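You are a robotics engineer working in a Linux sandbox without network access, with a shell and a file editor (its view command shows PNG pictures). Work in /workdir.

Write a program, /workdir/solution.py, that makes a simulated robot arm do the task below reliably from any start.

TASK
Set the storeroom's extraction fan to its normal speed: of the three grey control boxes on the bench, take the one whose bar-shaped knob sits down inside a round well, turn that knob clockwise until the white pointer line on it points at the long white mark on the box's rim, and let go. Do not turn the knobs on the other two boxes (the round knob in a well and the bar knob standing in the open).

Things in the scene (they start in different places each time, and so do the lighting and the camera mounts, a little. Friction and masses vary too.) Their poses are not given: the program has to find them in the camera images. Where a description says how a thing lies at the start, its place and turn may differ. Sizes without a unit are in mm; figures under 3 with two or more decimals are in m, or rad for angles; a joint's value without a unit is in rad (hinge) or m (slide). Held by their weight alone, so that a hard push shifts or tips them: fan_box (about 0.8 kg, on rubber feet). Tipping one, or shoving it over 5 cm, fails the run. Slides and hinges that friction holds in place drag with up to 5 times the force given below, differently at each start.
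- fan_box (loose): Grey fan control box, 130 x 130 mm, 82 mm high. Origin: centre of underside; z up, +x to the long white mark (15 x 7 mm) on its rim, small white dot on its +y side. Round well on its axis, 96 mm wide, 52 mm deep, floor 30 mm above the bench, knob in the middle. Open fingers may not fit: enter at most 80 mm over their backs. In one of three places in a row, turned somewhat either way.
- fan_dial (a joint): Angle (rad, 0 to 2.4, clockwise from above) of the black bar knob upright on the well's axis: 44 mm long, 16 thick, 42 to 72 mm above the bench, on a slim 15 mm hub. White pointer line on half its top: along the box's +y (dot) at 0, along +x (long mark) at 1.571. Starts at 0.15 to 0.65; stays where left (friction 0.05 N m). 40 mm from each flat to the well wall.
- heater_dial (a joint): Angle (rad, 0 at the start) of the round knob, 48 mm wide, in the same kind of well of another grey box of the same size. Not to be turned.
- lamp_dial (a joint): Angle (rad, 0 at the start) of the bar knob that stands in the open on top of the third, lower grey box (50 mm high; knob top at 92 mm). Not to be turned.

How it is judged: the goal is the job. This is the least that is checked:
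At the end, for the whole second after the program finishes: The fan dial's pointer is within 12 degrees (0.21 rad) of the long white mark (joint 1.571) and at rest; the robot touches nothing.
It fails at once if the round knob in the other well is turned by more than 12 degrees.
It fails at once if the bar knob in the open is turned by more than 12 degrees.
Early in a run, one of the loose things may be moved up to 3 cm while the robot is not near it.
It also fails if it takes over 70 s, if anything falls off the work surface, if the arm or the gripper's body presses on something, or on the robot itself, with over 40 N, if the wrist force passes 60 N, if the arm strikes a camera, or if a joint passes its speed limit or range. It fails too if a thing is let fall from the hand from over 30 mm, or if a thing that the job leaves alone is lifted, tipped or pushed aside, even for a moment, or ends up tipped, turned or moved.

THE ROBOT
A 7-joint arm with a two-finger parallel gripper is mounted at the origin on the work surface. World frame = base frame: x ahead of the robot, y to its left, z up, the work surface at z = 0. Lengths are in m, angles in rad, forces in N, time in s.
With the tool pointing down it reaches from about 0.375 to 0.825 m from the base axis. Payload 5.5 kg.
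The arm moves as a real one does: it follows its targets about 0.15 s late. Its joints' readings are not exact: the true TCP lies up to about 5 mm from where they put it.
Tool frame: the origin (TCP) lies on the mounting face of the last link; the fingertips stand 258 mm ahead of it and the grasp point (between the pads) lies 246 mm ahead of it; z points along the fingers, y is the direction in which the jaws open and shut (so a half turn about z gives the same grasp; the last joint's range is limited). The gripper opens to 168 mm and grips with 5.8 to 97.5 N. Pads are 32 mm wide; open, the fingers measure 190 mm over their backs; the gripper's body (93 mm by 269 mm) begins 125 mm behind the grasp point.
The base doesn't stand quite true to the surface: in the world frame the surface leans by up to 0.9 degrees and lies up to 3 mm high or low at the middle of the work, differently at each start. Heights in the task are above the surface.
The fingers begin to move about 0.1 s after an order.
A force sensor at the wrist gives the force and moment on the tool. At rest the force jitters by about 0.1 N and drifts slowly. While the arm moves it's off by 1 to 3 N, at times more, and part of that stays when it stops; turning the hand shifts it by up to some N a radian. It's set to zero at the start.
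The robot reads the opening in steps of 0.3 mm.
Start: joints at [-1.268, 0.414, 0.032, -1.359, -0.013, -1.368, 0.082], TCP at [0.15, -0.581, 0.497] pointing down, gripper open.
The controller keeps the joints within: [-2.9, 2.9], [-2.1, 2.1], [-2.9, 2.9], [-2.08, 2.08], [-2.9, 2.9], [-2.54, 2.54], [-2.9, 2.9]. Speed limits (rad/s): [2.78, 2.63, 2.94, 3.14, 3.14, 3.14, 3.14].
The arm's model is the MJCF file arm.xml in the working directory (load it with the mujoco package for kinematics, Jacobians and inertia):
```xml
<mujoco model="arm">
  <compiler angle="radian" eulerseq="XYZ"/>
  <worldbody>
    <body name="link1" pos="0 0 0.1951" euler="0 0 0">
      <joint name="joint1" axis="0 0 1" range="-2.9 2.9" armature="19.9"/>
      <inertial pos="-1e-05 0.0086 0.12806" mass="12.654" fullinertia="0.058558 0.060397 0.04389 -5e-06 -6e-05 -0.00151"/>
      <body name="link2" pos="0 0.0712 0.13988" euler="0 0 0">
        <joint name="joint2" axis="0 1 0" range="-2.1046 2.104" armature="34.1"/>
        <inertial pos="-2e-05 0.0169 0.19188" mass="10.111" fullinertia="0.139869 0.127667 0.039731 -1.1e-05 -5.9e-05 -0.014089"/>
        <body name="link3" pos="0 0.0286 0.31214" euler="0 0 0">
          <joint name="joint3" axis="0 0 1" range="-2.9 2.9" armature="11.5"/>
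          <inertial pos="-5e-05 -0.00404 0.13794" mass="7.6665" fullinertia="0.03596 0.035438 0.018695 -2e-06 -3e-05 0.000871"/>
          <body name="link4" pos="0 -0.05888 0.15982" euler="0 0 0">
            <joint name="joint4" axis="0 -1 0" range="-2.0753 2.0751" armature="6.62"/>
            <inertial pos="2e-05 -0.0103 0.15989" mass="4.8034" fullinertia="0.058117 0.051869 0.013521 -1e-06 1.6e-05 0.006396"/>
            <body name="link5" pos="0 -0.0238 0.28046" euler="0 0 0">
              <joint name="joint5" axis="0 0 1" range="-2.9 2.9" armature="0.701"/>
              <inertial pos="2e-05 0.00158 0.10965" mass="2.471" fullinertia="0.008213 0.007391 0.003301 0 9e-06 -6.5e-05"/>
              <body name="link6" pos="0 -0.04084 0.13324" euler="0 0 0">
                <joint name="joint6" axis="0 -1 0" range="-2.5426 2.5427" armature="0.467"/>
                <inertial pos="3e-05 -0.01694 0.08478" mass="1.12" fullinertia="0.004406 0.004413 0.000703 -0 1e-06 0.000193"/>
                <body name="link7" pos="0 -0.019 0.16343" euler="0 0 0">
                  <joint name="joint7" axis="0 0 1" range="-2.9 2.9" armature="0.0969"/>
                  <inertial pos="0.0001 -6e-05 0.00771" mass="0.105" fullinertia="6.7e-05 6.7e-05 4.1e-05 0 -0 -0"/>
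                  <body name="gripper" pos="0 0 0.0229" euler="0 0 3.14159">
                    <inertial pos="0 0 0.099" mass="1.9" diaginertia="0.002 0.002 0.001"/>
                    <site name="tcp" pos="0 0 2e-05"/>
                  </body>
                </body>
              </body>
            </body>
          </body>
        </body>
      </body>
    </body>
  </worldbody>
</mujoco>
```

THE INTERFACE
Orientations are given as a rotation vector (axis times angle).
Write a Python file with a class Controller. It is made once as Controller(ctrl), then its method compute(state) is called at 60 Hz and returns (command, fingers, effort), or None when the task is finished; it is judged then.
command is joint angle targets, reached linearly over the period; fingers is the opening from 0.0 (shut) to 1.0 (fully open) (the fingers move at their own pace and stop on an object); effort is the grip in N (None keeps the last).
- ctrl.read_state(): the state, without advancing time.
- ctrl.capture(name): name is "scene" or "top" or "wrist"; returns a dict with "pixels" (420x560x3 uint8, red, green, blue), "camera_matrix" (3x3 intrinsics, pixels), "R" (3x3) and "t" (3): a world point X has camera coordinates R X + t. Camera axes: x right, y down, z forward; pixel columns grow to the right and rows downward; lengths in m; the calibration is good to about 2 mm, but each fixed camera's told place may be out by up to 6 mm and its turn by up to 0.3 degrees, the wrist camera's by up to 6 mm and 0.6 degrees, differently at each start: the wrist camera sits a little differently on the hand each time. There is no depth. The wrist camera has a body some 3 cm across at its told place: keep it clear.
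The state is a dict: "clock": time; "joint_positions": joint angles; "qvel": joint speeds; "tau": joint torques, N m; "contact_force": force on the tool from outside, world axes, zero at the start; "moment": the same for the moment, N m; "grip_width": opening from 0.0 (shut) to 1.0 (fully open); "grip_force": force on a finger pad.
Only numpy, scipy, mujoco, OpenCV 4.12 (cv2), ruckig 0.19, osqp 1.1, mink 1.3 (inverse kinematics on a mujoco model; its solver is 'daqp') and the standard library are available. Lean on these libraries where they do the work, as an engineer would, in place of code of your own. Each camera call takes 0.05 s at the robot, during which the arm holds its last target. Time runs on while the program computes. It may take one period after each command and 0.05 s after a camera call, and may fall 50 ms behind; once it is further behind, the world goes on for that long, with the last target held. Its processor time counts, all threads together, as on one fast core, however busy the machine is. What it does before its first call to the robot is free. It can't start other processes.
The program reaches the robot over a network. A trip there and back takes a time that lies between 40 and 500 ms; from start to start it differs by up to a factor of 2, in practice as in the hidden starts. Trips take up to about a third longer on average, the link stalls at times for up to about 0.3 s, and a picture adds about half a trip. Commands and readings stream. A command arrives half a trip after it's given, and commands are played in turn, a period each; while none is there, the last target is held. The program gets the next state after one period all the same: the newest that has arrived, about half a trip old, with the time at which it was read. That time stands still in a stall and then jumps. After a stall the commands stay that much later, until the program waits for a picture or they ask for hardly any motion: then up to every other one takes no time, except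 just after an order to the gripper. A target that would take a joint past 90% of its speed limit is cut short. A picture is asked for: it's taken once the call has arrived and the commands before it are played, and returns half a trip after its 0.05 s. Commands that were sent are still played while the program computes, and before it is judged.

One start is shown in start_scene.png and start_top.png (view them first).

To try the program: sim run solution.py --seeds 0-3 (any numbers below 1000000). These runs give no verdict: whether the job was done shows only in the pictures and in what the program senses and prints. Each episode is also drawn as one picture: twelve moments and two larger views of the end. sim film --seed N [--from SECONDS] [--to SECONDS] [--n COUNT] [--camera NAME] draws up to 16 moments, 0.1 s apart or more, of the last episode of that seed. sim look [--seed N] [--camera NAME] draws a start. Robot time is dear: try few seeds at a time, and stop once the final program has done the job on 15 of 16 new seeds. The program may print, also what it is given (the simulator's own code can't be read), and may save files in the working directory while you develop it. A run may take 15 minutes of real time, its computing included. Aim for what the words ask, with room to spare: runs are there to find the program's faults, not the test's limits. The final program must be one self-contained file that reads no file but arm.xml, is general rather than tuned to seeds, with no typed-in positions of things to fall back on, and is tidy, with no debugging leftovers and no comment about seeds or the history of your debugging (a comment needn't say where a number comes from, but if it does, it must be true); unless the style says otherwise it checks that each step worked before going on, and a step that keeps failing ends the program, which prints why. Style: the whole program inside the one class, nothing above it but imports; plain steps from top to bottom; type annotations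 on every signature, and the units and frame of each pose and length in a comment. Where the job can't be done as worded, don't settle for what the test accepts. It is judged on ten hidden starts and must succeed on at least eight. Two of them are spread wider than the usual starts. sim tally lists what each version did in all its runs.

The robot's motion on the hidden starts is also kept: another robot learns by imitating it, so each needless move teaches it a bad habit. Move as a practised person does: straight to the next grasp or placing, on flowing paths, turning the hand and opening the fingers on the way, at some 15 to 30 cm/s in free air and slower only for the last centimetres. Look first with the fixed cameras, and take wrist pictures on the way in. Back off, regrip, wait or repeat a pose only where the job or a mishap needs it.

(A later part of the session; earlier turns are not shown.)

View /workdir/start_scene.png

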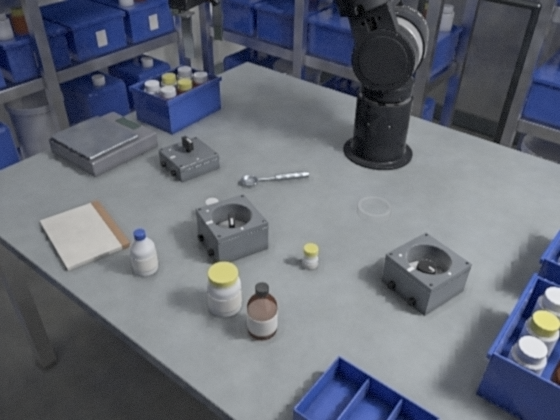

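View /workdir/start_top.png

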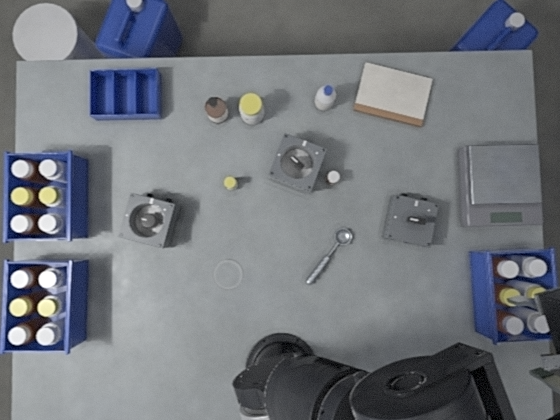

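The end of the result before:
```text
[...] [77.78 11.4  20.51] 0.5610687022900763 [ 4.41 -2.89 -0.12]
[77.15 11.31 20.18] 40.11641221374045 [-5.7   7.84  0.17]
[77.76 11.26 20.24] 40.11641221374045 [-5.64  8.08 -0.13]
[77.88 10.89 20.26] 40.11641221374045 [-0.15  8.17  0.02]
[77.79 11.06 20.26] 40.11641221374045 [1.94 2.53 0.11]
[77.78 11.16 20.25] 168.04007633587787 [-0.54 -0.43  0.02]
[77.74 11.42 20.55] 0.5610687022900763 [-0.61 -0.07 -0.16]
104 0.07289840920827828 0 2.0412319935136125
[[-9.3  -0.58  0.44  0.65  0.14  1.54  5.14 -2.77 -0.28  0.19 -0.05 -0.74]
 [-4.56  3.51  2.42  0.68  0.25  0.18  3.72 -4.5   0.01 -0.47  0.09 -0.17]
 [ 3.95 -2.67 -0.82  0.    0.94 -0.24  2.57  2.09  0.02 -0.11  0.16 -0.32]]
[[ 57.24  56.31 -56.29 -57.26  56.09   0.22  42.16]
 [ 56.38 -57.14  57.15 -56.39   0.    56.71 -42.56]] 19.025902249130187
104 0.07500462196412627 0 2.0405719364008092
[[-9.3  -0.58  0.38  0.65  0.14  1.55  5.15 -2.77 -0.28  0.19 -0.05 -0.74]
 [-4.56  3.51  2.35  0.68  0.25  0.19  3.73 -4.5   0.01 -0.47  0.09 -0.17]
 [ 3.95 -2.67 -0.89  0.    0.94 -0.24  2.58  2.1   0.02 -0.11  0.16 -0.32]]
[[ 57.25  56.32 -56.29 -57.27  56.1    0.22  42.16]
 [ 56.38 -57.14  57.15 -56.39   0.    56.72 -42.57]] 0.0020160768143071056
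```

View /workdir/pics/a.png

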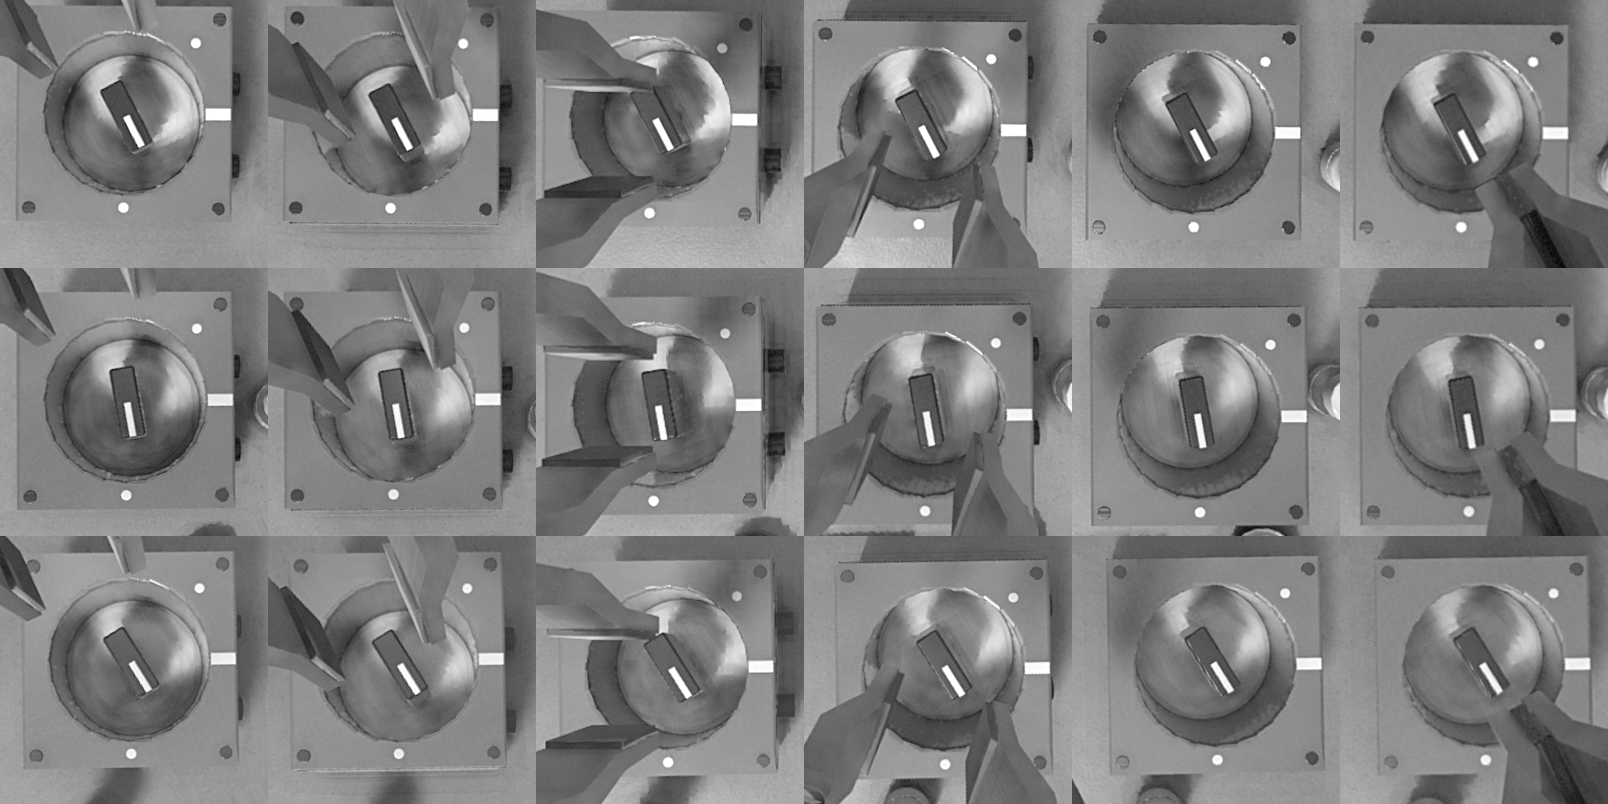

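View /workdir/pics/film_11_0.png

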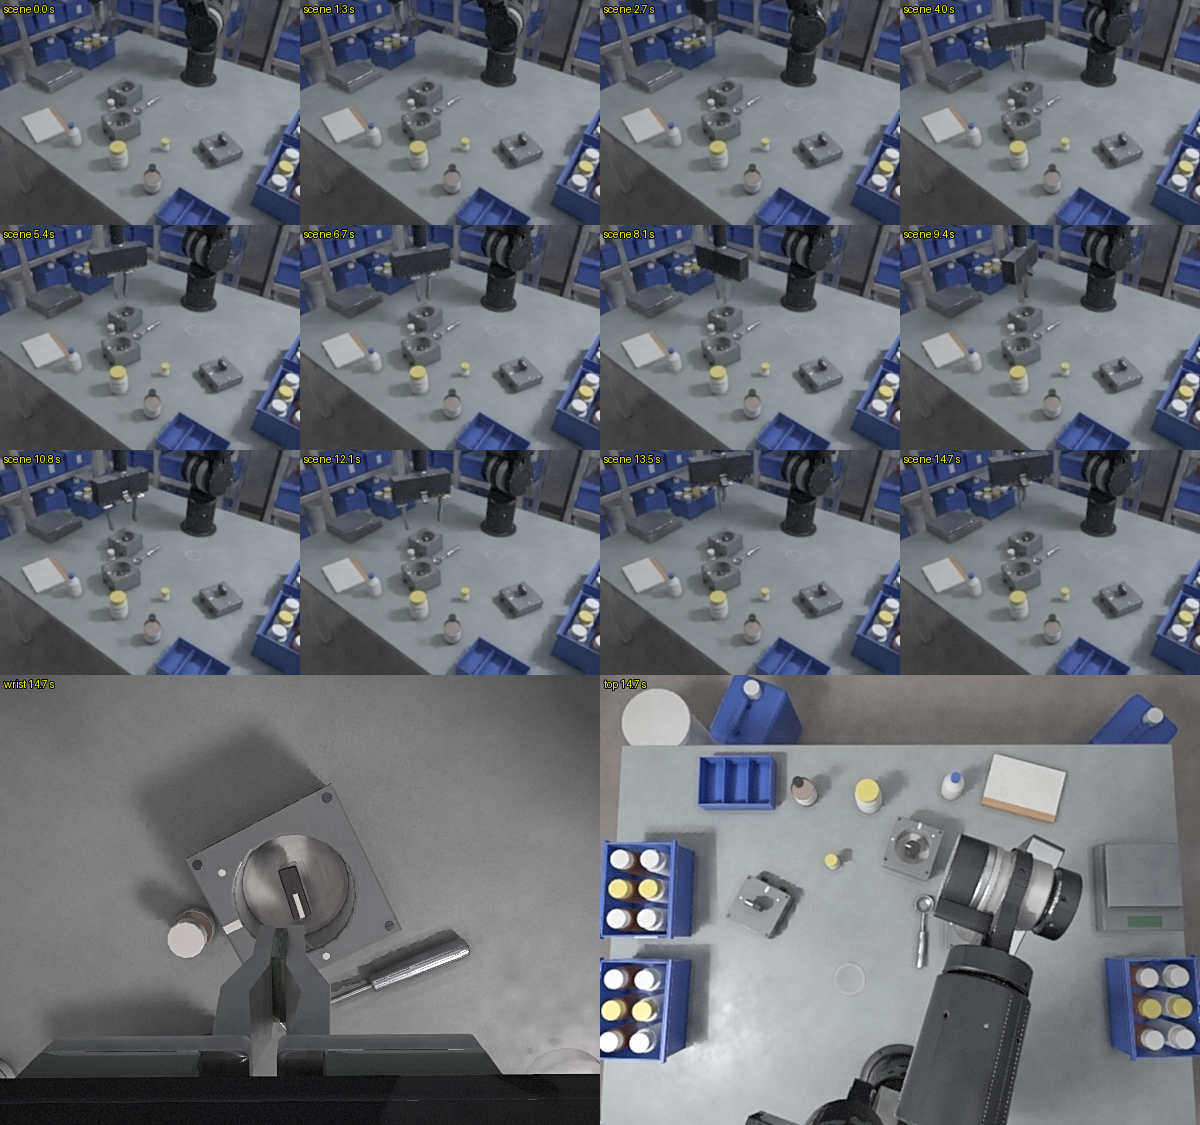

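```bash
cd /workdir; cat > dev/pad.py <<'E'
import pickle,cv2,numpy as np,mujoco
from scipy.spatial.transform import Rotation as Ro
np.set_printoptions(precision=2,suppress=True,linewidth=150)
m=mujoco.MjModel.from_xml_path('arm.xml'); dd=mujoco.MjData(m)
def fk(q):
    dd.qpos[:]=q; mujoco.mj_kinematics(m,dd);return dd.site_xmat[0].reshape(3,3).copy(),dd.site_xpos[0].copy()
p=pickle.load(open('data/ba0.pkl','rb'))
C={0:[(370,97),(390,357),(219,540),(568-425,106),(546-425,365),(688-425,548)],
   1:[(1204-850,107),(1228-850,369),(1056-850,557),(1421-1275,96),(1402-1275,359),(1548-1275,541)],
   2:[(307,718-625),(331,982-625),(148,1168-625),(518-425,712-625),(502-425,974-625),(637-425,1156-625)]}
for k in range(3):
    d=pickle.load(open(f'data/p1_{k}.pkl','rb'));w,st=d['shots'][0];R,t=fk(st['joint_positions'])
    Rm=R.T@w['R'].T;pm=R.T@(-w['R'].T@w['t']-t);a=p[12*k:12*k+12]
    Rm=Ro.from_rotvec(np.radians(a[9:12])).as_matrix()@Rm;pm=pm+a[6:9]/1e3
    o=[]
    for i,(u,v) in enumerate(C[k]):
        u=(30 if i<3 else 395)+(u+.5)/5-.5;v=220+(v+.5)/5-.5
        r=Rm@np.linalg.inv(w['camera_matrix'])@[u,v,1];y=-.084 if i<3 else .084
        o.append((pm+r*(y-pm[1])/r[1])[[0,2]]*1e3)
    print(np.array(o).ravel())
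    L=d['log'];q=np.array([l[1][0] for l in L]);
    ends=[i for i in range(len(L)-1) if np.abs(q[i]-q[i-13]).max()<1e-6 and L[i+1][0]['clock']-L[i][0]['clock']>.2 ]
    print(ends,[(round(l[0]['clock'],2),round(l[0]['grip_width']*168)) for l in L[-70::6]])
    i=np.cumsum([195,57,75,75,75,75])-1
    for j,(w,st) in zip(i,d['shots'][1:]): print((fk(st['joint_positions'])[1]-fk(q[j])[1])*1e3,(st['joint_positions']-q[j])*1e3, (fk(L[min(j+8,len(L)-1)][0]['joint_positions'])[1]-fk(q[j])[1])*1e3)
E
python dev/pad.py
```

```text
[ 13.53 257.41 -15.72 257.71 -15.8  214.93  14.73 258.03 -14.37 258.12 -13.52 213.78]
[195, 252, 327, 402, 477] [(11.87, 168), (11.97, 168), (12.07, 168), (12.17, 168), (12.27, 168), (12.38, 166), (12.47, 159), (12.57, 144), (12.67, 125), (12.78, 102), (12.87, 81), (12.97, 58)]
[ 0.16 -0.38 -0.03] [-0.69  0.11 -0.34  0.05  0.13 -0.02 -0.09] [ 0.07 -0.23 -0.  ]
[-0.05 -0.1  -0.66] [ 0.13  1.12 -0.31 -0.38  0.1   0.08  0.05] [ 0.02 -0.1  -0.6 ]
[-0.04  0.13 -0.02] [ 0.01  0.    0.25 -0.01  0.12  0.   -0.48] [-0.03  0.13 -0.01]
[-0.05  0.15 -0.04] [ 0.03  0.03  0.28 -0.01  0.12 -0.02 -0.12] [-0.03  0.11 -0.02]
[ 0.03 -0.35  0.54] [-2.1  -3.14  2.42 -0.37 -0.9   0.11  0.22] [ 0.16 -0.72  0.82]
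[-0.02 -0.06 -0.23] [-0.27  0.19  0.27 -0.29 -0.01  0.01  0.26] [  0.57   0.48 -11.31]
[ 13.58 255.11 -15.57 255.68 -15.6  212.67  14.69 255.89 -14.51 255.82 -14.1  212.48]
[195, 252, 327, 402, 477] [(11.57, 168), (11.68, 168), (11.78, 168), (11.88, 168), (11.97, 168), (12.07, 166), (12.18, 157), (12.28, 139), (12.38, 118), (12.47, 96), (12.57, 74), (12.68, 52)]
[-0.14 -0.25 -0.02] [-0.38  0.1  -0.28  0.09  0.14 -0.02 -0.05] [-0.08 -0.12 -0.01]
[0.07 0.23 0.09] [ 0.68 -0.16 -0.24  0.04  0.15 -0.02 -0.06] [0.06 0.25 0.08]
[0.05 0.23 0.07] [ 0.67 -0.15 -0.25 -0.    0.16 -0.01 -0.11] [0.03 0.18 0.09]
[0.04 0.09 0.09] [-0.06 -0.2   0.22  0.02  0.17 -0.05 -0.17] [0.05 0.11 0.07]
[0.06 0.13 0.06] [-0.03 -0.17  0.28 -0.02  0.19 -0.03 -0.06] [0.06 0.1  0.06]
[ 0.02  0.12 -0.28] [-0.06  0.28  0.26 -0.33  0.18  0.08 -0.01] [ 0.3   0.02 -7.4 ]
[ 13.53 256.17 -15.87 256.58 -16.12 213.63  14.73 257.3  -14.08 256.45 -13.65 212.6 ]
[195, 252, 327, 402, 477] [(12.29, 168), (12.39, 168), (12.49, 168), (12.59, 168), (12.69, 168), (12.78, 168), (12.89, 164), (12.99, 152), (13.09, 132), (13.19, 111), (13.29, 89), (13.39, 67)]
[-0.02 -0.36  0.03] [-0.44 -0.02 -0.25  0.04  0.12 -0.01 -0.05] [-0.03 -0.21  0.04]
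[-0.03  0.31  0.04] [ 0.72 -0.01 -0.26  0.06  0.15  0.01 -0.01] [-0.06  0.31  0.01]
[-0.04  0.11  0.01] [ 0.4   0.   -0.26 -0.    0.09 -0.   -0.08] [-0.02 -0.07  0.03]
[ 0.    0.13 -0.02] [-0.06 -0.01  0.27 -0.02  0.14  0.01 -0.06] [0.   0.13 0.01]
[ 0.04  0.13 -0.03] [-0.08  0.03  0.3   0.03  0.16  0.07 -0.03] [ 0.01  0.15 -0.04]
[-0.01  0.1  -0.23] [-0.09  0.21  0.28 -0.22  0.13  0.05  0.02] [  0.23   0.15 -13.08]
```

```bash
cd /workdir; cat > solution.py <<'E'
from collections.abc import Generator, Iterator
from typing import Any

import cv2
import mink
import mujoco
import numpy as np
import ruckig
from scipy.optimize import least_squares
from scipy.spatial.transform import Rotation


class Controller:
    """Turns the bar knob in the well until its pointer meets the long mark.

    Lengths are in m, angles in rad, forces in N and times in s.
    pose: [x, y, z, yaw], world frame, of the point between the fingertips; the
          tool points down and yaw is the heading of its x axis.
    box:  [x, y, z, yaw], world frame, of the centre of a box's top face; yaw is
          the heading of the long mark. The box frame has its origin there.
    dial: the pointer's angle, clockwise from the box's +y axis.
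    shot: a picture with its camera's calibration, as ctrl.capture returns it.
    """

    Command = tuple[np.ndarray, float, float]

    # The robot (m, tool frame, unless noted).
    PERIOD = 1 / 60                 # s
    LAG = 0.15                      # s, of the arm behind its targets
    TIP = 0.258                     # z of the fingertips
    FULL_GAP = 0.168
    PAD_HALF_WIDTH = 0.0146         # x extent of a pad's visible face
    PAD_Z = (0.213, 0.2567)         # z extent of that face
    WRIST_RANGE = 2.75              # rad, the part of the last joint's range to plan with

    # The boxes (m, box frame, unless noted).
    RIM_HEIGHT = 0.082              # above the bench
    KNOB_TOP = -0.010
    KNOB_THICKNESS = 0.016
    GOAL_DIAL = np.pi / 2           # rad
    # Marks on every rim: x, y, length along x, width along y, +1 white or -1 dark.
    MARKS = np.array([
        [0.0563, 0.0, 0.015, 0.007, 1],            # long mark
        [0.0, 0.0566, 0.0064, 0.0064, 1],          # dot
        [0.0424, -0.0424, 0.006, 0.006, 1],        # indicator lamp
        [0.0568, 0.0568, 0.008, 0.008, -1],        # corner screws
        [0.0568, -0.0568, 0.008, 0.008, -1],
        [-0.0568, 0.0568, 0.008, 0.008, -1],
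        [-0.0568, -0.0568, 0.008, 0.008, -1],
    ])

    # The plan.
    LOOK_HEIGHT = 0.070             # m, fingertips above the rim for a wrist picture
    LOOK_BACK = 0.040               # m, along the tool's -x, so the fingers do not hide the knob
    GRIP_DEPTH = 0.028              # m, fingertips below the rim
    ENTRY_GAP = 0.040               # m, leaves about equal room to the knob and to the wall
    GRIP_FORCE = 40.0               # N
    BUMP_FORCE = 10.0               # N, upward, that stops a descent
    TRAVEL_SPEED = 0.28             # m/s
    NEAR_SPEED = 0.16               # m/s
    TURN_RADIUS = 0.15              # m of path that one rad of hand turn counts for
    DIAL_TOLERANCE = 0.09           # rad
    TRIES = 3

    def __init__(self, ctrl: Any) -> None:
        cv2.setNumThreads(1)
        self.ctrl = ctrl
        model = mujoco.MjModel.from_xml_path("arm.xml")
        self.arm = mink.Configuration(model)
        self.tool_task = mink.FrameTask("tcp", "site", position_cost=1.0, orientation_cost=0.3)
        self.elbow_task = mink.PostureTask(model, cost=np.array([0, 0, 0.01, 0, 0.01, 0, 0]))
        self.elbow_task.set_target(np.zeros(7))
        self.limits = [mink.ConfigurationLimit(model, min_distance_from_limits=0.03)]
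        self.state: dict[str, Any] = {}
        self.pose = np.zeros(4)         # the pose last commanded
        self.gap = self.FULL_GAP        # m, the opening last commanded
        self.camera_fix = np.eye(4)     # told wrist camera frame -> true one (m)
        self.steps = self._set_fan()

    def compute(self, state: dict[str, Any]) -> Command | None:
        self.state = state
        try:
            return next(self.steps, None)
        except RuntimeError as reason:
            print(f"Stopped: {reason}")
            return None

    # ---------------------------------------------------------------- the job

    def _set_fan(self) -> Iterator[Command]:
        self.arm.update(self.state["joint_positions"])
        tool = self.arm.get_transform_frame_to_world("tcp", "site").as_matrix()
        self.pose = np.append(tool[:3, 3] + self.TIP * tool[:3, 2], np.arctan2(tool[1, 0], tool[0, 0]))

        # 1. Before moving: check the wrist camera's mounting and find the boxes from above.
        self._calibrate_wrist_camera(tool)
        candidates = self._survey()

        # 2. Go to the likeliest box, narrowing the fingers, and confirm it from close by.
        self.gap = self.ENTRY_GAP
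        for box, dial in candidates:
            yield from self._travel(self._look_pose(box, self._grip_yaw(box, dial)))
            seen = yield from self._look(box)
            if seen is not None:
                break
        else:
            raise RuntimeError("none of the boxes shows a bar knob in a well")
        box, dial = seen

        # 3. Reach in, grip, turn, let go, withdraw, and check the pointer.
        for _ in range(self.TRIES):
            if (yield from self._reach_in(box, dial)) and (yield from self._grip()):
                yield from self._turn(self.GOAL_DIAL - dial)
            yield from self._release()
            yield from self._withdraw(box)
            seen = yield from self._look(box)
            if seen is None:
                raise RuntimeError("the knob cannot be seen, so its setting is unknown")
            box, dial = seen
            if abs(dial - self.GOAL_DIAL) < self.DIAL_TOLERANCE:
                print(f"Fan set: the pointer is {np.degrees(dial - self.GOAL_DIAL):+.1f} deg from the mark.")
                return
        raise RuntimeError(f"the pointer is still {np.degrees(dial - self.GOAL_DIAL):+.0f} deg from the mark")

    def _look(self, expected: np.ndarray) -> Generator[Command, None, tuple[np.ndarray, float] | None]:
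        """The box and dial from the wrist camera; None unless it shows a bar knob in a well."""
        for _ in range(self.TRIES):
            yield from self._hold(self.LAG)
            shot = self._wrist_shot()
            for guess in self._find_rims(shot, expected, (0.05, 0.05), 0.35, count=2):
                box = self._fit_rim(shot, guess)
                if box is None or abs(box[2] - self.RIM_HEIGHT) > 0.018:
                    continue
                dial, match = self._read_knob(shot, box, np.arange(-0.2, 2.6, 0.01))
                if match > 0.85:
                    return box, dial
        return None

    def _reach_in(self, box: np.ndarray, dial: float) -> Generator[Command, None, bool]:
        """Swings over the knob and straight down astride it; False if the fingers bump."""
        grip = np.array([box[0], box[1], box[2] - self.GRIP_DEPTH, self._grip_yaw(box, dial)])
        unloaded = self.state["contact_force"][2]
        for command in self._follow(self._well_path(self.pose, grip), self.NEAR_SPEED):
            yield command
            if self.state["contact_force"][2] - unloaded > self.BUMP_FORCE:
                print("The fingers bumped on the way in.")
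                return False
        return True

    def _grip(self) -> Generator[Command, None, bool]:
        """Shuts the fingers; True once they press on something as thick as the knob."""
        self.gap = 0.0
        for command in self._hold(2.5):
            yield command
            width = self.state["grip_width"] * self.FULL_GAP
            if abs(width - self.KNOB_THICKNESS) < 0.004 and self.state["grip_force"] > self.GRIP_FORCE / 4:
                return True
        print("The fingers did not close on the knob.")
        return False

    def _turn(self, clockwise: float) -> Iterator[Command]:
        """Turns the hand about the knob's axis by an angle (rad, seen from above)."""
        yield from self._follow(np.array([self.pose, self.pose - [0, 0, 0, clockwise]]), self.NEAR_SPEED)
        yield from self._hold(self.LAG / 2)

    def _release(self) -> Iterator[Command]:
        self.gap = self.ENTRY_GAP
        for command in self._hold(2.5):
            yield command
            if self.state["grip_width"] * self.FULL_GAP > self.KNOB_THICKNESS + 0.004:
                return
        raise RuntimeError("the fingers do not open")

    def _withdraw(self, box: np.ndarray) -> Iterator[Command]:
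        """Rises straight out of the well and on to where the camera sees the knob."""
        path = self._well_path(self._look_pose(box, self.pose[3]), self.pose)
        yield from self._follow(path[::-1], self.NEAR_SPEED)

    # ----------------------------------------------------------------- motion

    def _grip_yaw(self, box: np.ndarray, dial: float) -> float:
        """The nearest tool yaw along the bar from which the last joint can finish the turn."""
        yaws = box[3] + np.pi / 2 - dial + np.pi * np.arange(-2, 3)
        bearing = np.arctan2(box[1], box[0])
        base_turn = bearing - np.arctan2(self.pose[1], self.pose[0])
        first = self.arm.q[6] + base_turn - (yaws - self.pose[3])
        last = first + self.GOAL_DIAL - dial
        excess = np.maximum(np.maximum(abs(first), abs(last)) - self.WRIST_RANGE, 0)
        return float(yaws[np.argmin(abs(yaws - self.pose[3]) + 20 * excess)])

    def _look_pose(self, box: np.ndarray, yaw: float) -> np.ndarray:
        back = self.LOOK_BACK * np.array([np.cos(yaw), np.sin(yaw)])
        return np.array([*(box[:2] - back), box[2] + self.LOOK_HEIGHT, yaw])

    def _travel(self, goal: np.ndarray) -> Iterator[Command]:
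        """Moves to a pose on an arc round the base, coming down late to stay over the clutter."""
        u = np.linspace(0, 1, 100)
        ends = np.array([self.pose, goal])
        radius = np.interp(u, [0, 1], np.hypot(ends[:, 0], ends[:, 1]))
        bearing = np.interp(u, [0, 1], np.arctan2(ends[:, 1], ends[:, 0]))
        height = np.interp(u ** 2, [0, 1], ends[:, 2])
        yaw = np.interp(u, [0, 1], ends[:, 3])
        path = np.column_stack([radius * np.cos(bearing), radius * np.sin(bearing), height, yaw])
        yield from self._follow(path, self.TRAVEL_SPEED)

    @staticmethod
    def _well_path(above: np.ndarray, inside: np.ndarray) -> np.ndarray:
        """Poses from above to inside: a curve that is vertical for the lower 45 % of the drop."""
        u = np.linspace(0, 1, 200)
        path = inside + np.outer(np.maximum(1 - u / 0.55, 0) ** 2, above - inside)
        path[:, 2] = np.interp(u, [0, 1], [above[2], inside[2]])
        return path

    def _follow(self, path: np.ndarray, speed: float) -> Iterator[Command]:
        """Runs through a list of poses from rest to rest, at up to speed (m/s)."""
        legs = np.linalg.norm(np.diff(path, axis=0) * [1, 1, 1, self.TURN_RADIUS], axis=1)
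        along = np.append(0, np.cumsum(legs))
        request, timing = ruckig.InputParameter(1), ruckig.Trajectory(1)
        request.current_position, request.target_position = [0.0], [along[-1]]
        request.max_velocity, request.max_acceleration, request.max_jerk = [speed], [2 * speed], [10 * speed]
        ruckig.Ruckig(1).calculate(request, timing)
        for time in np.arange(self.PERIOD, timing.duration + self.PERIOD, self.PERIOD):
            done = timing.at_time(min(time, timing.duration))[0][0]
            self.pose = np.array([np.interp(done, along, column) for column in path.T])
            yield self._command()

    def _hold(self, duration: float) -> Iterator[Command]:
        for _ in range(round(duration / self.PERIOD)):
            yield self._command()

    def _command(self) -> Command:
        """The joint targets for self.pose, with the opening and the grip force."""
        down = mink.SO3.from_z_radians(self.pose[3]) @ mink.SO3.from_x_radians(np.pi)
        tcp = self.pose[:3] + [0, 0, self.TIP]
        self.tool_task.set_target(mink.SE3.from_rotation_and_translation(down, tcp))
        self.elbow_task.set_target(0.98 * self.arm.q)
        for _ in range(2):
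            step = mink.solve_ik(self.arm, [self.tool_task, self.elbow_task], 1.0, "daqp",
                                 damping=1e-6, limits=self.limits)
            self.arm.integrate_inplace(step, 1.0)
        return self.arm.q.copy(), self.gap / self.FULL_GAP, self.GRIP_FORCE

    # ------------------------------------------------------- the wrist camera

    def _calibrate_wrist_camera(self, tool: np.ndarray) -> None:
        """Sets camera_fix from the open pads' outlines. tool: 4x4 tool frame in the world (m)."""
        root, tip, half = *self.PAD_Z, self.PAD_HALF_WIDTH
        for _ in range(self.TRIES):
            shot = self.ctrl.capture("wrist")
            image = cv2.GaussianBlur(shot["pixels"].astype(np.float32), (0, 0), 0.8)
            # Three corners of each pad (m, told camera frame): its two edges against the bench.
            corners = np.array([[half, y, tip, 1, -half, y, tip, 1, -half, y, root, 1]
                                for y in (-self.FULL_GAP / 2, self.FULL_GAP / 2)]).reshape(6, 4)
            corners = (corners @ tool.T)[:, :3] @ shot["R"].T + shot["t"]

            def pixels(fix: np.ndarray) -> np.ndarray:
                moved = Rotation.from_euler("z", fix[3]).apply(corners) + fix[:3]
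                return self._project(shot["camera_matrix"], moved).reshape(2, 3, 2)

            fix = np.zeros(4)       # shift (m) and roll (rad), camera frame
            for reach, step in ((24, 1.0), (3, 0.25), (1.5, 0.125)):
                found, contrast = zip(*(self._snap_outline(image, pad, reach, step) for pad in pixels(fix)))
                fix = least_squares(lambda f: (pixels(f) - found)[:, :2].ravel(), fix, x_scale=0.001).x
            if min(contrast) > 5 and np.linalg.norm(fix[:3]) < 0.015 and abs(fix[3]) < 0.03:
                self.camera_fix[:3, :3] = Rotation.from_euler("z", fix[3]).as_matrix()
                self.camera_fix[:3, 3] = fix[:3]
                return
        raise RuntimeError("the wrist camera does not show the finger pads where they should be")

    @staticmethod
    def _snap_outline(image: np.ndarray, outline: np.ndarray, reach: float, step: float) -> tuple[np.ndarray, float]:
        """Shifts a polyline (pixels) onto the picture's edges; also gives its colour contrast there."""
        offsets = np.arange(-reach, reach + step / 2, step)
        shifts = np.stack(np.meshgrid(offsets, offsets), axis=-1).reshape(-1, 1, 2)
        contrasts = []
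        for start, end in zip(outline[:-1], outline[1:]):
            normal = np.array([start[1] - end[1], end[0] - start[0]]) / np.linalg.norm(end - start)
            points = shifts + np.linspace(start, end, 22)[1:-1]
            left, right = (cv2.remap(image, (points + side * normal).astype(np.float32), None, cv2.INTER_LINEAR)
                           for side in (-1, 1))
            contrasts.append(np.sqrt(np.linalg.norm(left - right, axis=2)).mean(axis=1) ** 2)
        contrast = np.sqrt(np.prod(contrasts, axis=0))
        return outline + shifts[contrast.argmax()], float(contrast.max())

    def _wrist_shot(self) -> dict[str, Any]:
        shot = self.ctrl.capture("wrist")
        turn, shift = self.camera_fix[:3, :3], self.camera_fix[:3, 3]
        return {**shot, "R": turn @ shot["R"], "t": turn @ shot["t"] + shift}

    # ------------------------------------------------------ finding the boxes

    def _survey(self) -> list[tuple[np.ndarray, float]]:
        """(box, dial) of the tall boxes in the top picture, the most bar-like knob first."""
        bench = np.array([0.55, 0.0, self.RIM_HEIGHT, 0.0])     # centre of the searched area, as a box
        for _ in range(self.TRIES):
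            shot = self.ctrl.capture("top")
            ranked = []
            for guess in self._find_rims(shot, bench, (0.27, 0.55), 1.4, count=5):
                box = self._fit_rim(shot, guess)
                if box is None:
                    continue
                too_low = max(self.RIM_HEIGHT - box[2] - 0.012, 0) / 0.04
                box = self._at_height(shot, box, self.RIM_HEIGHT)
                dial, match = self._read_knob(shot, box, np.arange(0.14, 0.76, 0.04))
                ranked.append((match - too_low, box, dial))
            if ranked:
                return [(box, dial) for _, box, dial in sorted(ranked, key=lambda entry: -entry[0])]
        raise RuntimeError("the top camera shows no control box")

    def _find_rims(self, shot: dict[str, Any], centre: np.ndarray, reach: tuple[float, float],
                   yaw_reach: float, count: int) -> list[np.ndarray]:
        """Rough boxes, best first, within reach (m, along its x and y) and yaw_reach of centre."""
        cell, size = 0.003, 28      # m per pixel; pixels from a box's centre to beyond its corners
        marks = self._marks_image(shot, centre, np.add(reach, size * cell), cell)
        x, y = self._grid((size * cell, size * cell), cell)
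        yaws = np.arange(-yaw_reach, yaw_reach + 0.01, 0.07)
        scores = []
        for yaw in yaws:
            bx, by = np.cos(yaw) * x + np.sin(yaw) * y, np.cos(yaw) * y - np.sin(yaw) * x
            pattern = sum(self._draw_mark(mark, bx - mark[0], by - mark[1], cell) for mark in self.MARKS)
            rim = ((np.maximum(abs(bx), abs(by)) < 0.063) & (np.hypot(bx, by) > 0.051)).astype(np.float32)
            pattern = (pattern * rim).astype(np.float32)
            energy = np.maximum(cv2.matchTemplate(marks * marks, rim, cv2.TM_CCORR), 0) + 0.02
            scores.append(cv2.matchTemplate(marks, pattern / np.linalg.norm(pattern), cv2.TM_CCORR) / np.sqrt(energy))
        best, best_yaw = np.max(scores, axis=0), yaws[np.argmax(scores, axis=0)]
        x, y = self._grid(reach, cell)
        boxes = []
        for _ in range(count):
            peak = np.unravel_index(best.argmax(), best.shape)
            if best[peak] < 0.3:
                break
            boxes.append(np.append(self._to_world(centre, [x[peak], y[peak], 0]), centre[3] + best_yaw[peak]))
            best[np.hypot(x - x[peak], y - y[peak]) < 0.1] = 0
        return boxes

    def _fit_rim(self, shot: dict[str, Any], box: np.ndarray) -> np.ndarray | None:
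        """The box that best explains the rim's marks near a rough one; None if too few agree."""
        pixel = self._pixel_size(shot, box)
        cell = pixel / 3
        for slack in (0.008, 0.003):    # m, how far from its expected place a mark may lie
            marks = self._marks_image(shot, box, (0.08, 0.08), cell)
            x, y = self._grid((0.08, 0.08), cell)
            model, found = [], []
            for mark in self.MARKS:
                half = mark[2:4] / 2 + [0.001, 0.001] + pixel
                pattern = self._draw_mark(mark, *self._grid(half, cell), pixel).astype(np.float32)
                columns = np.flatnonzero(abs(x[0] - mark[0]) < half[0] + slack)
                rows = np.flatnonzero(abs(y[:, 0] - mark[1]) < half[1] + slack)
                match = cv2.matchTemplate(marks[np.ix_(rows, columns)], pattern, cv2.TM_CCOEFF_NORMED)
                _, score, _, (column, row) = cv2.minMaxLoc(match)
                if score > 0.7:
                    at = rows[row] + pattern.shape[0] // 2, columns[column] + pattern.shape[1] // 2
                    model.append([mark[0], mark[1], 0])
                    found.append([x[at], y[at], 0])
            if len(found) < 4:
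                return None
            seen = self._box_pixels(shot, box, found)
            fit = least_squares(lambda b: (self._box_pixels(shot, b, model) - seen).ravel(), box,
                                loss="soft_l1", f_scale=0.3, x_scale=[0.001, 0.001, 0.005, 0.02])
            box = fit.x
        agree = np.linalg.norm(fit.fun.reshape(-1, 2), axis=1) < 1.0
        return box if agree.sum() >= 4 else None

    def _read_knob(self, shot: dict[str, Any], box: np.ndarray, dials: np.ndarray) -> tuple[float, float]:
        """The likeliest of the dials, and how well (up to 1) the knob's top matches the bar's."""
        pixel = self._pixel_size(shot, box)
        cell = max(pixel / 4, 0.0003)
        half = np.array([0.021, 0.0065])    # m, the bar's top less a margin
        x, y = self._grid(half, cell)
        inside = np.minimum(0.0098 - abs(x - 0.0103), 0.0023 - abs(y))      # m, depth into the pointer line
        pattern = (1 + np.tanh(inside / (0.7 * pixel))).astype(np.float32)
        grey = cv2.cvtColor(shot["pixels"], cv2.COLOR_RGB2GRAY).astype(np.float32)
        matches = []
        for dial in dials:
            top = box + [0, 0, self.KNOB_TOP, np.pi / 2 - dial]
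            view = self._rectify(grey, shot, top, half + 0.001 + pixel / 4, cell)
            matches.append(cv2.matchTemplate(view, pattern, cv2.TM_CCOEFF_NORMED).max())
        near_best = np.maximum(np.array(matches) - max(matches) + 0.01, 0)
        return float(np.average(dials, weights=near_best)), float(max(matches))

    # ------------------------------------------------- pictures and geometry

    def _marks_image(self, shot: dict[str, Any], box: np.ndarray, half: Any, cell: float) -> np.ndarray:
        """The plane of a box's top with only small spots left: white ones above 0, dark ones below."""
        grey = cv2.cvtColor(shot["pixels"], cv2.COLOR_RGB2GRAY)
        if (ratio := cell / self._pixel_size(shot, box)) > 1.5:
            grey = cv2.GaussianBlur(grey, (0, 0), ratio / 2)
        view = self._rectify(grey, shot, box, half, cell)
        background = cv2.medianBlur(view, 2 * round(0.009 / cell) + 1)
        return 0.3 * np.tanh(np.log((view + np.float32(10)) / (background + np.float32(10))) / 0.3)

    @staticmethod
    def _draw_mark(mark: np.ndarray, x: np.ndarray, y: np.ndarray, blur: float) -> np.ndarray:
        """A mark's contrast at offsets x, y from its centre (m, box frame), blurred by blur (m)."""
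        length, width, sign = mark[2:]
        if length == width:
            inside = width / 2 - np.hypot(x, y)
        else:
            inside = np.minimum(length / 2 - abs(x), width / 2 - abs(y))
        return sign * (1 + np.tanh(inside / (0.7 * blur))) / 2

    @staticmethod
    def _grid(half: Any, cell: float) -> tuple[np.ndarray, np.ndarray]:
        """x and y (m) of the pixels of a centred picture with the given half extents and cell (m)."""
        return np.meshgrid(*(np.arange(-round(h / cell), round(h / cell) + 1) * cell for h in half))

    def _rectify(self, grey: np.ndarray, shot: dict[str, Any], box: np.ndarray, half: Any, cell: float) -> np.ndarray:
        """The picture resampled on _grid(half, cell) in the x-y plane of a box frame."""
        nx, ny = (round(h / cell) for h in half)
        points = np.array([[-nx, -ny, 0], [1 - nx, -ny, 0], [-nx, 1 - ny, 0]]) * cell
        origin, right, below = self._to_world(box, points) @ shot["R"].T + shot["t"]
        warp = shot["camera_matrix"] @ np.column_stack([right - origin, below - origin, origin])
        return cv2.warpPerspective(grey, warp, (2 * nx + 1, 2 * ny + 1),
                                   flags=cv2.INTER_LINEAR | cv2.WARP_INVERSE_MAP, borderMode=cv2.BORDER_REPLICATE)

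    @staticmethod
    def _at_height(shot: dict[str, Any], box: np.ndarray, height: float) -> np.ndarray:
        """A box slid along the camera's line of sight to a height (m, world z)."""
        eye = -shot["R"].T @ shot["t"]
        return np.append(eye + (box[:3] - eye) * (height - eye[2]) / (box[2] - eye[2]), box[3])

    @staticmethod
    def _pixel_size(shot: dict[str, Any], box: np.ndarray) -> float:
        """The width (m) that one pixel covers at a box."""
        return float((shot["R"] @ box[:3] + shot["t"])[2] / shot["camera_matrix"][0, 0])

    def _box_pixels(self, shot: dict[str, Any], box: np.ndarray, points: Any) -> np.ndarray:
        """The pixels of points given in a box's frame (m)."""
        return self._project(shot["camera_matrix"], self._to_world(box, points) @ shot["R"].T + shot["t"])

    @staticmethod
    def _to_world(box: np.ndarray, points: Any) -> np.ndarray:
        """Points (m) from a box's frame to the world's."""
        cos, sin = np.cos(box[3]), np.sin(box[3])
        return np.asarray(points) @ np.array([[cos, sin, 0], [-sin, cos, 0], [0, 0, 1]]) + box[:3]

    @staticmethod
    def _project(camera_matrix: np.ndarray, points: np.ndarray) -> np.ndarray:
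        """The pixels of points given in a camera's frame (m)."""
        rays = points @ camera_matrix.T
        return rays[:, :2] / rays[:, 2:]
E
cat > dev/off.py <<'E'
import sys,pickle,glob,time,numpy as np
sys.path.insert(0,'.')
from solution import Controller
np.set_printoptions(precision=3,suppress=True,linewidth=160)
class Fake:
    def capture(s,n): return s.d[n]
f=Fake()
def mk(q):
    c=Controller(f);c.arm.update(q);return c,c.arm.get_transform_frame_to_world('tcp','site').as_matrix()
def survey(c,shot):
    for g in c._find_rims(shot,np.array([.55,0,.082,0]),(.27,.55),1.4,5):
        b=c._fit_rim(shot,g)
        print('   ',g,b,None if b is None else np.array(c._read_knob(shot,c._at_height(shot,b,.082),np.arange(.14,.76,.04))))
if __name__=='__main__':
  for k in range(8):
    f.d=pickle.load(open(f'data/p0_{k}.pkl','rb'));c,T=mk(f.d['state']['joint_positions'])
    t=time.process_time();c._calibrate_wrist_camera(T);t1=time.process_time();s=c._survey();t2=time.process_time()
    print(k,c.camera_fix[:3,3]*1e3,np.degrees(c.camera_fix[1,0]).round(2),round(t1-t,3),round(t2-t1,3),s[0]);survey(c,f.d['top'])
  for k in range(3):
    d=pickle.load(open(f'data/p1_{k}.pkl','rb'));f.d={'wrist':d['shots'][0][0]};c,T=mk(d['shots'][0][1]['joint_positions']);c._calibrate_wrist_camera(T)
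    e=np.array([*d['box'][:2],.082,d['box'][2]]);print('BA',e[:3]*1e3+pickle.load(open('data/ba0.pkl','rb'))[12*k:12*k+3])
    for w,_ in d['shots'][1:]:
        f.d={'wrist':w};sh=c._wrist_shot();t=time.process_time()
        g=c._find_rims(sh,e,(.05,.05),.35,2);b=c._fit_rim(sh,g[0]) if g else None
        print(len(g),None if b is None else (b*[1e3,1e3,1e3,57.3],np.array(c._read_knob(sh,b,np.arange(-.2,2.6,.01)))),round(time.process_time()-t,3))
E
python dev/off.py
```

```text
0 [2.58  4.766 3.224] 0.31 0.045 0.223 (array([ 0.431,  0.192,  0.082, -0.722]), 0.47344402692867193)
    [ 0.43   0.192  0.082 -0.7  ] [ 0.43   0.191  0.093 -0.722] [0.473 0.946]
    [0.592 0.003 0.082 0.   ] [0.592 0.002 0.084 0.028] [0.14  0.571]
    [ 0.541 -0.321  0.082 -0.21 ] [ 0.549 -0.338  0.024 -0.21 ] [0.74 0.3 ]
    [ 0.343  0.267  0.082 -0.7  ] None None
    [ 0.415 -0.51   0.082 -0.49 ] None None
1 [1.876 4.392 0.059] -0.48 0.036 0.209 (array([ 0.435, -0.194,  0.082, -0.008]), 0.16014136107682028)
    [ 0.643 -0.039  0.082 -0.35 ] [ 0.643 -0.04   0.081 -0.333] [0.14  0.608]
    [ 0.436 -0.195  0.082  0.   ] [ 0.435 -0.193  0.086 -0.008] [0.16  0.971]
    [ 0.484  0.372  0.082 -0.49 ] [ 0.486  0.381  0.05  -0.48 ] [0.14  0.185]
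    [ 0.385  0.423  0.082 -0.49 ] None None
    [ 0.538  0.468  0.082 -0.49 ] None None
2 [-3.199  3.473  0.832] -0.21 0.037 0.2 (array([0.572, 0.047, 0.082, 0.581]), 0.548044908967086)
    [0.571 0.048 0.082 0.56 ] [0.574 0.047 0.068 0.581] [0.548 0.963]
    [ 0.454 -0.249  0.082 -0.28 ] [ 0.453 -0.249  0.077 -0.252] [0.14  0.631]
    [ 0.517  0.387  0.082 -0.21 ] [ 0.526  0.404  0.024 -0.187] [0.14  0.206]
    [ 0.511  0.141  0.082 -0.98 ] None None
    [ 0.595  0.207  0.082 -0.84 ] None None
3 [ 0.698  1.315 -1.985] -0.2 0.036 0.204 (array([ 0.468, -0.093,  0.082,  0.029]), 0.4615032197715955)
    [ 0.571 -0.351  0.082 -0.14 ] [ 0.571 -0.353  0.079 -0.132] [0.14  0.462]
    [ 0.469 -0.093  0.082  0.   ] [ 0.468 -0.093  0.078  0.029] [0.462 0.94 ]
    [0.418 0.36  0.082 0.   ] [0.421 0.374 0.039 0.014] [0.205 0.506]
    [ 0.589 -0.453  0.082  1.26 ] None None
    [ 0.505  0.045  0.082 -0.56 ] None None
4 [ 2.568  2.337 -3.006] -0.26 0.04 0.214 (array([ 0.537, -0.344,  0.082, -0.068]), 0.574830045047607)
    [ 0.538 -0.345  0.082 -0.07 ] [ 0.537 -0.344  0.082 -0.068] [0.575 0.957]
    [0.409 0.336 0.082 0.35 ] [0.41  0.336 0.087 0.322] [0.14  0.893]
    [0.523 0.072 0.082 0.28 ] [0.525 0.075 0.039 0.281] [0.234 0.812]
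    [ 0.373  0.447  0.082 -1.26 ] None None
    [ 0.49   0.177  0.082 -1.26 ] None None
5 [ 2.72  -4.018  2.127] 0.22 0.053 0.271 (array([ 0.546, -0.301,  0.082,  0.251]), 0.6090846558883097)
    [ 0.547 -0.303  0.082  0.28 ] [ 0.547 -0.303  0.073  0.251] [0.609 0.965]
    [ 0.451  0.423  0.082 -0.35 ] [ 0.45   0.422  0.081 -0.367] [0.14  0.745]
    [ 0.463 -0.006  0.082 -0.35 ] [ 0.468 -0.005  0.033 -0.373] [0.18 0.87]
    [ 0.52  -0.192  0.082 -1.33 ] None None
    [ 0.781 -0.363  0.082 -0.7  ] None None
6 [ 0.97  -1.34   4.836] -0.38 0.035 0.199 (array([ 0.639,  0.193,  0.082, -0.114]), 0.5321777363600405)
    [ 0.508 -0.042  0.082  0.14 ] [ 0.507 -0.04   0.091  0.106] [0.14  0.757]
    [ 0.64   0.195  0.082 -0.14 ] [ 0.641  0.194  0.075 -0.114] [0.532 0.948]
    [ 0.532 -0.363  0.082 -0.35 ] [ 0.538 -0.377  0.036 -0.362] [0.74  0.028]
    [ 0.493  0.072  0.082 -1.4  ] None None
    [ 0.664 -0.426  0.082  0.21 ] None None
7 [-0.267  1.805 -0.488] -0.31 0.031 0.202 (array([ 0.459, -0.33 ,  0.082, -0.441]), 0.41310139367609444)
    [ 0.589 -0.012  0.082  0.21 ] [ 0.589 -0.013  0.08   0.21 ] [0.14  0.749]
    [ 0.46  -0.33   0.082 -0.42 ] [ 0.46  -0.333  0.071 -0.441] [0.413 0.935]
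    [ 0.454  0.39   0.082 -0.07 ] [ 0.458  0.402  0.044 -0.047] [0.328 0.347]
    [ 0.562 -0.378  0.082  1.12 ] None None
    [0.592 0.465 0.082 1.05 ] None None
BA [422.705 191.422  82.441]
1 (array([423.419, 191.22 ,  84.414, -41.144]), array([0.487, 0.961])) 0.298
1 (array([423.354, 191.563,  84.369, -41.197]), array([0.487, 0.96 ])) 0.333
1 (array([423.102, 191.094,  84.559, -41.28 ]), array([0.485, 0.957])) 0.331
1 (array([422.201, 191.369,  84.892, -41.197]), array([0.489, 0.959])) 0.336
1 (array([421.941, 191.656,  84.892, -41.37 ]), array([0.486, 0.943])) 0.346
1 (array([422.011, 191.893,  84.266, -41.39 ]), array([0.484, 0.952])) 0.288
BA [ 429.445 -192.485   84.42 ]
1 (array([ 429.977, -192.075,   83.902,   -0.767]), array([0.168, 0.951])) 0.325
1 (array([ 429.386, -192.106,   83.932,   -0.603]), array([0.172, 0.942])) 0.354
1 (array([ 429.735, -192.212,   84.652,   -0.801]), array([0.165, 0.955])) 0.346
1 (array([ 429.538, -192.563,   84.331,   -0.776]), array([0.17 , 0.957])) 0.338
1 (array([ 429.395, -192.644,   84.364,   -0.834]), array([0.165, 0.962])) 0.337
1 (array([ 429.851, -192.688,   84.164,   -0.846]), array([0.168, 0.968])) 0.323
BA [575.951  41.329  81.182]
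1 (array([576.126,  41.718,  81.075,  32.914]), array([0.548, 0.953])) 0.356
1 (array([575.741,  41.48 ,  81.679,  33.024]), array([0.552, 0.95 ])) 0.351
1 (array([576.051,  41.604,  81.644,  32.762]), array([0.546, 0.962])) 0.342
1 (array([575.95 ,  41.182,  81.828,  32.756]), array([0.548, 0.954])) 0.313
1 (array([575.764,  41.286,  81.41 ,  32.677]), array([0.54 , 0.946])) 0.325
1 (array([575.771,  41.331,  81.586,  32.723]), array([0.541, 0.958])) 0.322
```

```bash
cd /workdir; python - <<'E'
s=open('solution.py').read()
s=s.replace("""                dial, match = self._read_knob(shot, box, np.arange(-0.2, 2.6, 0.01))
""","""                dial, _ = self._read_knob(shot, box, np.arange(-0.2, 2.6, 0.1))
                dial, match = self._read_knob(shot, box, dial + np.arange(-0.1, 0.105, 0.01))
""")
s=s.replace("too_low = max(self.RIM_HEIGHT - box[2] - 0.012, 0) / 0.04","too_low = max(self.RIM_HEIGHT - box[2] - 0.02, 0) / 0.05")
open('solution.py','w').write(s)
E
cat > dev/tail.py <<'E'

import pickle as _pk, time as _tm
_Base = Controller
class _Spy:
    def __init__(s, c): s.c=c; s.shots=[]
    def capture(s, n):
        r=s.c.capture(n); s.shots.append((n,r)); return r
class Controller(_Base):
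    def __init__(s, c):
        super().__init__(_Spy(c)); s.log=[]; s.ev=[]; s.looks=[]
    def compute(s, st):
        r=super().compute(st); s.log.append((st,r,s.pose.copy()))
        if r is None:
            name=f'/workdir/data/r_{abs(hash(tuple(s.ctrl.shots[1][1]["t"])))%10**6}.pkl'
            _pk.dump(dict(shots=s.ctrl.shots,log=s.log,ev=s.ev,looks=s.looks,fix=s.camera_fix),open(name,'wb'))
            print(name[14:], ' '.join(f'{n}@{t:.1f}' for n,t,_ in s.ev), 'q7 %.2f..%.2f'%(min(l[0]['joint_positions'][6] for l in s.log),max(l[0]['joint_positions'][6] for l in s.log)))
        return r
    def _survey(s):
        r=super()._survey(); print('top',np.round(r[0][0],3),round(r[0][1],2),len(r)); return r
    def _look(s,e):
        r=yield from super()._look(e); s.looks.append(r)
        print('look',None if r is None else (np.round(r[0]*[1e3,1e3,1e3,57.3],1),round(r[1],3)),'hand yaw',round(s.pose[3]*57.3)); return r
def _wrap(n):
    f=getattr(_Base,n)
    def g(s,*a):
        s.ev.append((n[1:],s.state['clock'],len(s.log))); return (yield from f(s,*a))
    setattr(Controller,n,g)
for _n in ('_travel','_reach_in','_grip','_turn','_release','_withdraw'): _wrap(_n)
E
cat solution.py dev/tail.py > dev/logged.py; sim run dev/logged.py --seeds 0-3
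```

```text
seed 0: ran (12.49 s, 0.08 s of it while the program computed)
  peaks (forces smoothed over 0.04 s; joint_speed as a share of its limit): {'wrist_N': 46.45, 'joint_speed': 0.34}
  printed:
    top [ 0.435 -0.194  0.082 -0.01 ] 0.15 3
    look (array([ 429. , -192.6,   84. ,   -0.8]), 0.164) hand yaw -99
    look (array([ 429.4, -191.8,   84.2,   -0.8]), 1.571) hand yaw -181
    Fan set: the pointer is +0.0 deg from the mark.
    r_777748.pkl travel@0.0 reach_in@3.8 grip@5.8 turn@6.3 release@8.4 withdraw@8.9 q7 0.08..2.84
seed 1: ran (13.84 s, 0.09 s of it while the program computed)
  peaks (forces smoothed over 0.04 s; joint_speed as a share of its limit): {'wrist_N': 8.72, 'joint_speed': 0.34}
  printed:
    top [0.572 0.047 0.082 0.578] 0.55 3
    look (array([575.6,  41.1,  81.6,  32.8]), 0.541) hand yaw -89
    look (array([577.2,  41.9,  81.3,  32.1]), 1.546) hand yaw -147
    Fan set: the pointer is -1.4 deg from the mark.
    r_652332.pkl travel@0.0 reach_in@5.1 grip@7.2 turn@7.9 release@9.6 withdraw@10.2 q7 0.08..2.73
seed 2: ran (13.82 s, 0.1 s of it while the program computed)
  peaks (forces smoothed over 0.04 s; joint_speed as a share of its limit): {'wrist_N': 26.87, 'joint_speed': 0.34}
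  printed:
    top [ 0.431  0.192  0.082 -0.72 ] 0.47 3
    look (array([423.4, 191.2,  84.5, -41.2]), 0.488) hand yaw 22
    look (array([423.2, 190.2,  84.7, -41.3]), 1.57) hand yaw -41
    Fan set: the pointer is -0.0 deg from the mark.
    r_226895.pkl travel@0.0 reach_in@5.3 grip@7.3 turn@7.9 release@9.7 withdraw@10.2 q7 0.08..1.30
seed 3: ran (12.87 s, 0.08 s of it while the program computed)
  peaks (forces smoothed over 0.04 s; joint_speed as a share of its limit): {'wrist_N': 10.47, 'joint_speed': 0.34}
  printed:
    top [ 0.467 -0.093  0.082  0.033] 0.47 3
    look (array([464.5, -87.1,  79.6,   1.3]), 0.447) hand yaw 65
    look (array([464.2, -87.5,  79.5,   1.2]), 1.574) hand yaw 1
    Fan set: the pointer is +0.2 deg from the mark.
    r_683056.pkl travel@0.0 reach_in@4.3 grip@6.3 turn@6.9 release@8.8 withdraw@9.3 q7 -1.32..0.08
seed 0 drawn, picture: /workdir/pics/film_15_0.png
seed 1 drawn, picture: /workdir/pics/film_15_1.png
seed 2 drawn, picture: /workdir/pics/film_15_2.png
seed 3 drawn, picture: /workdir/pics/film_15_3.png
4 run
```

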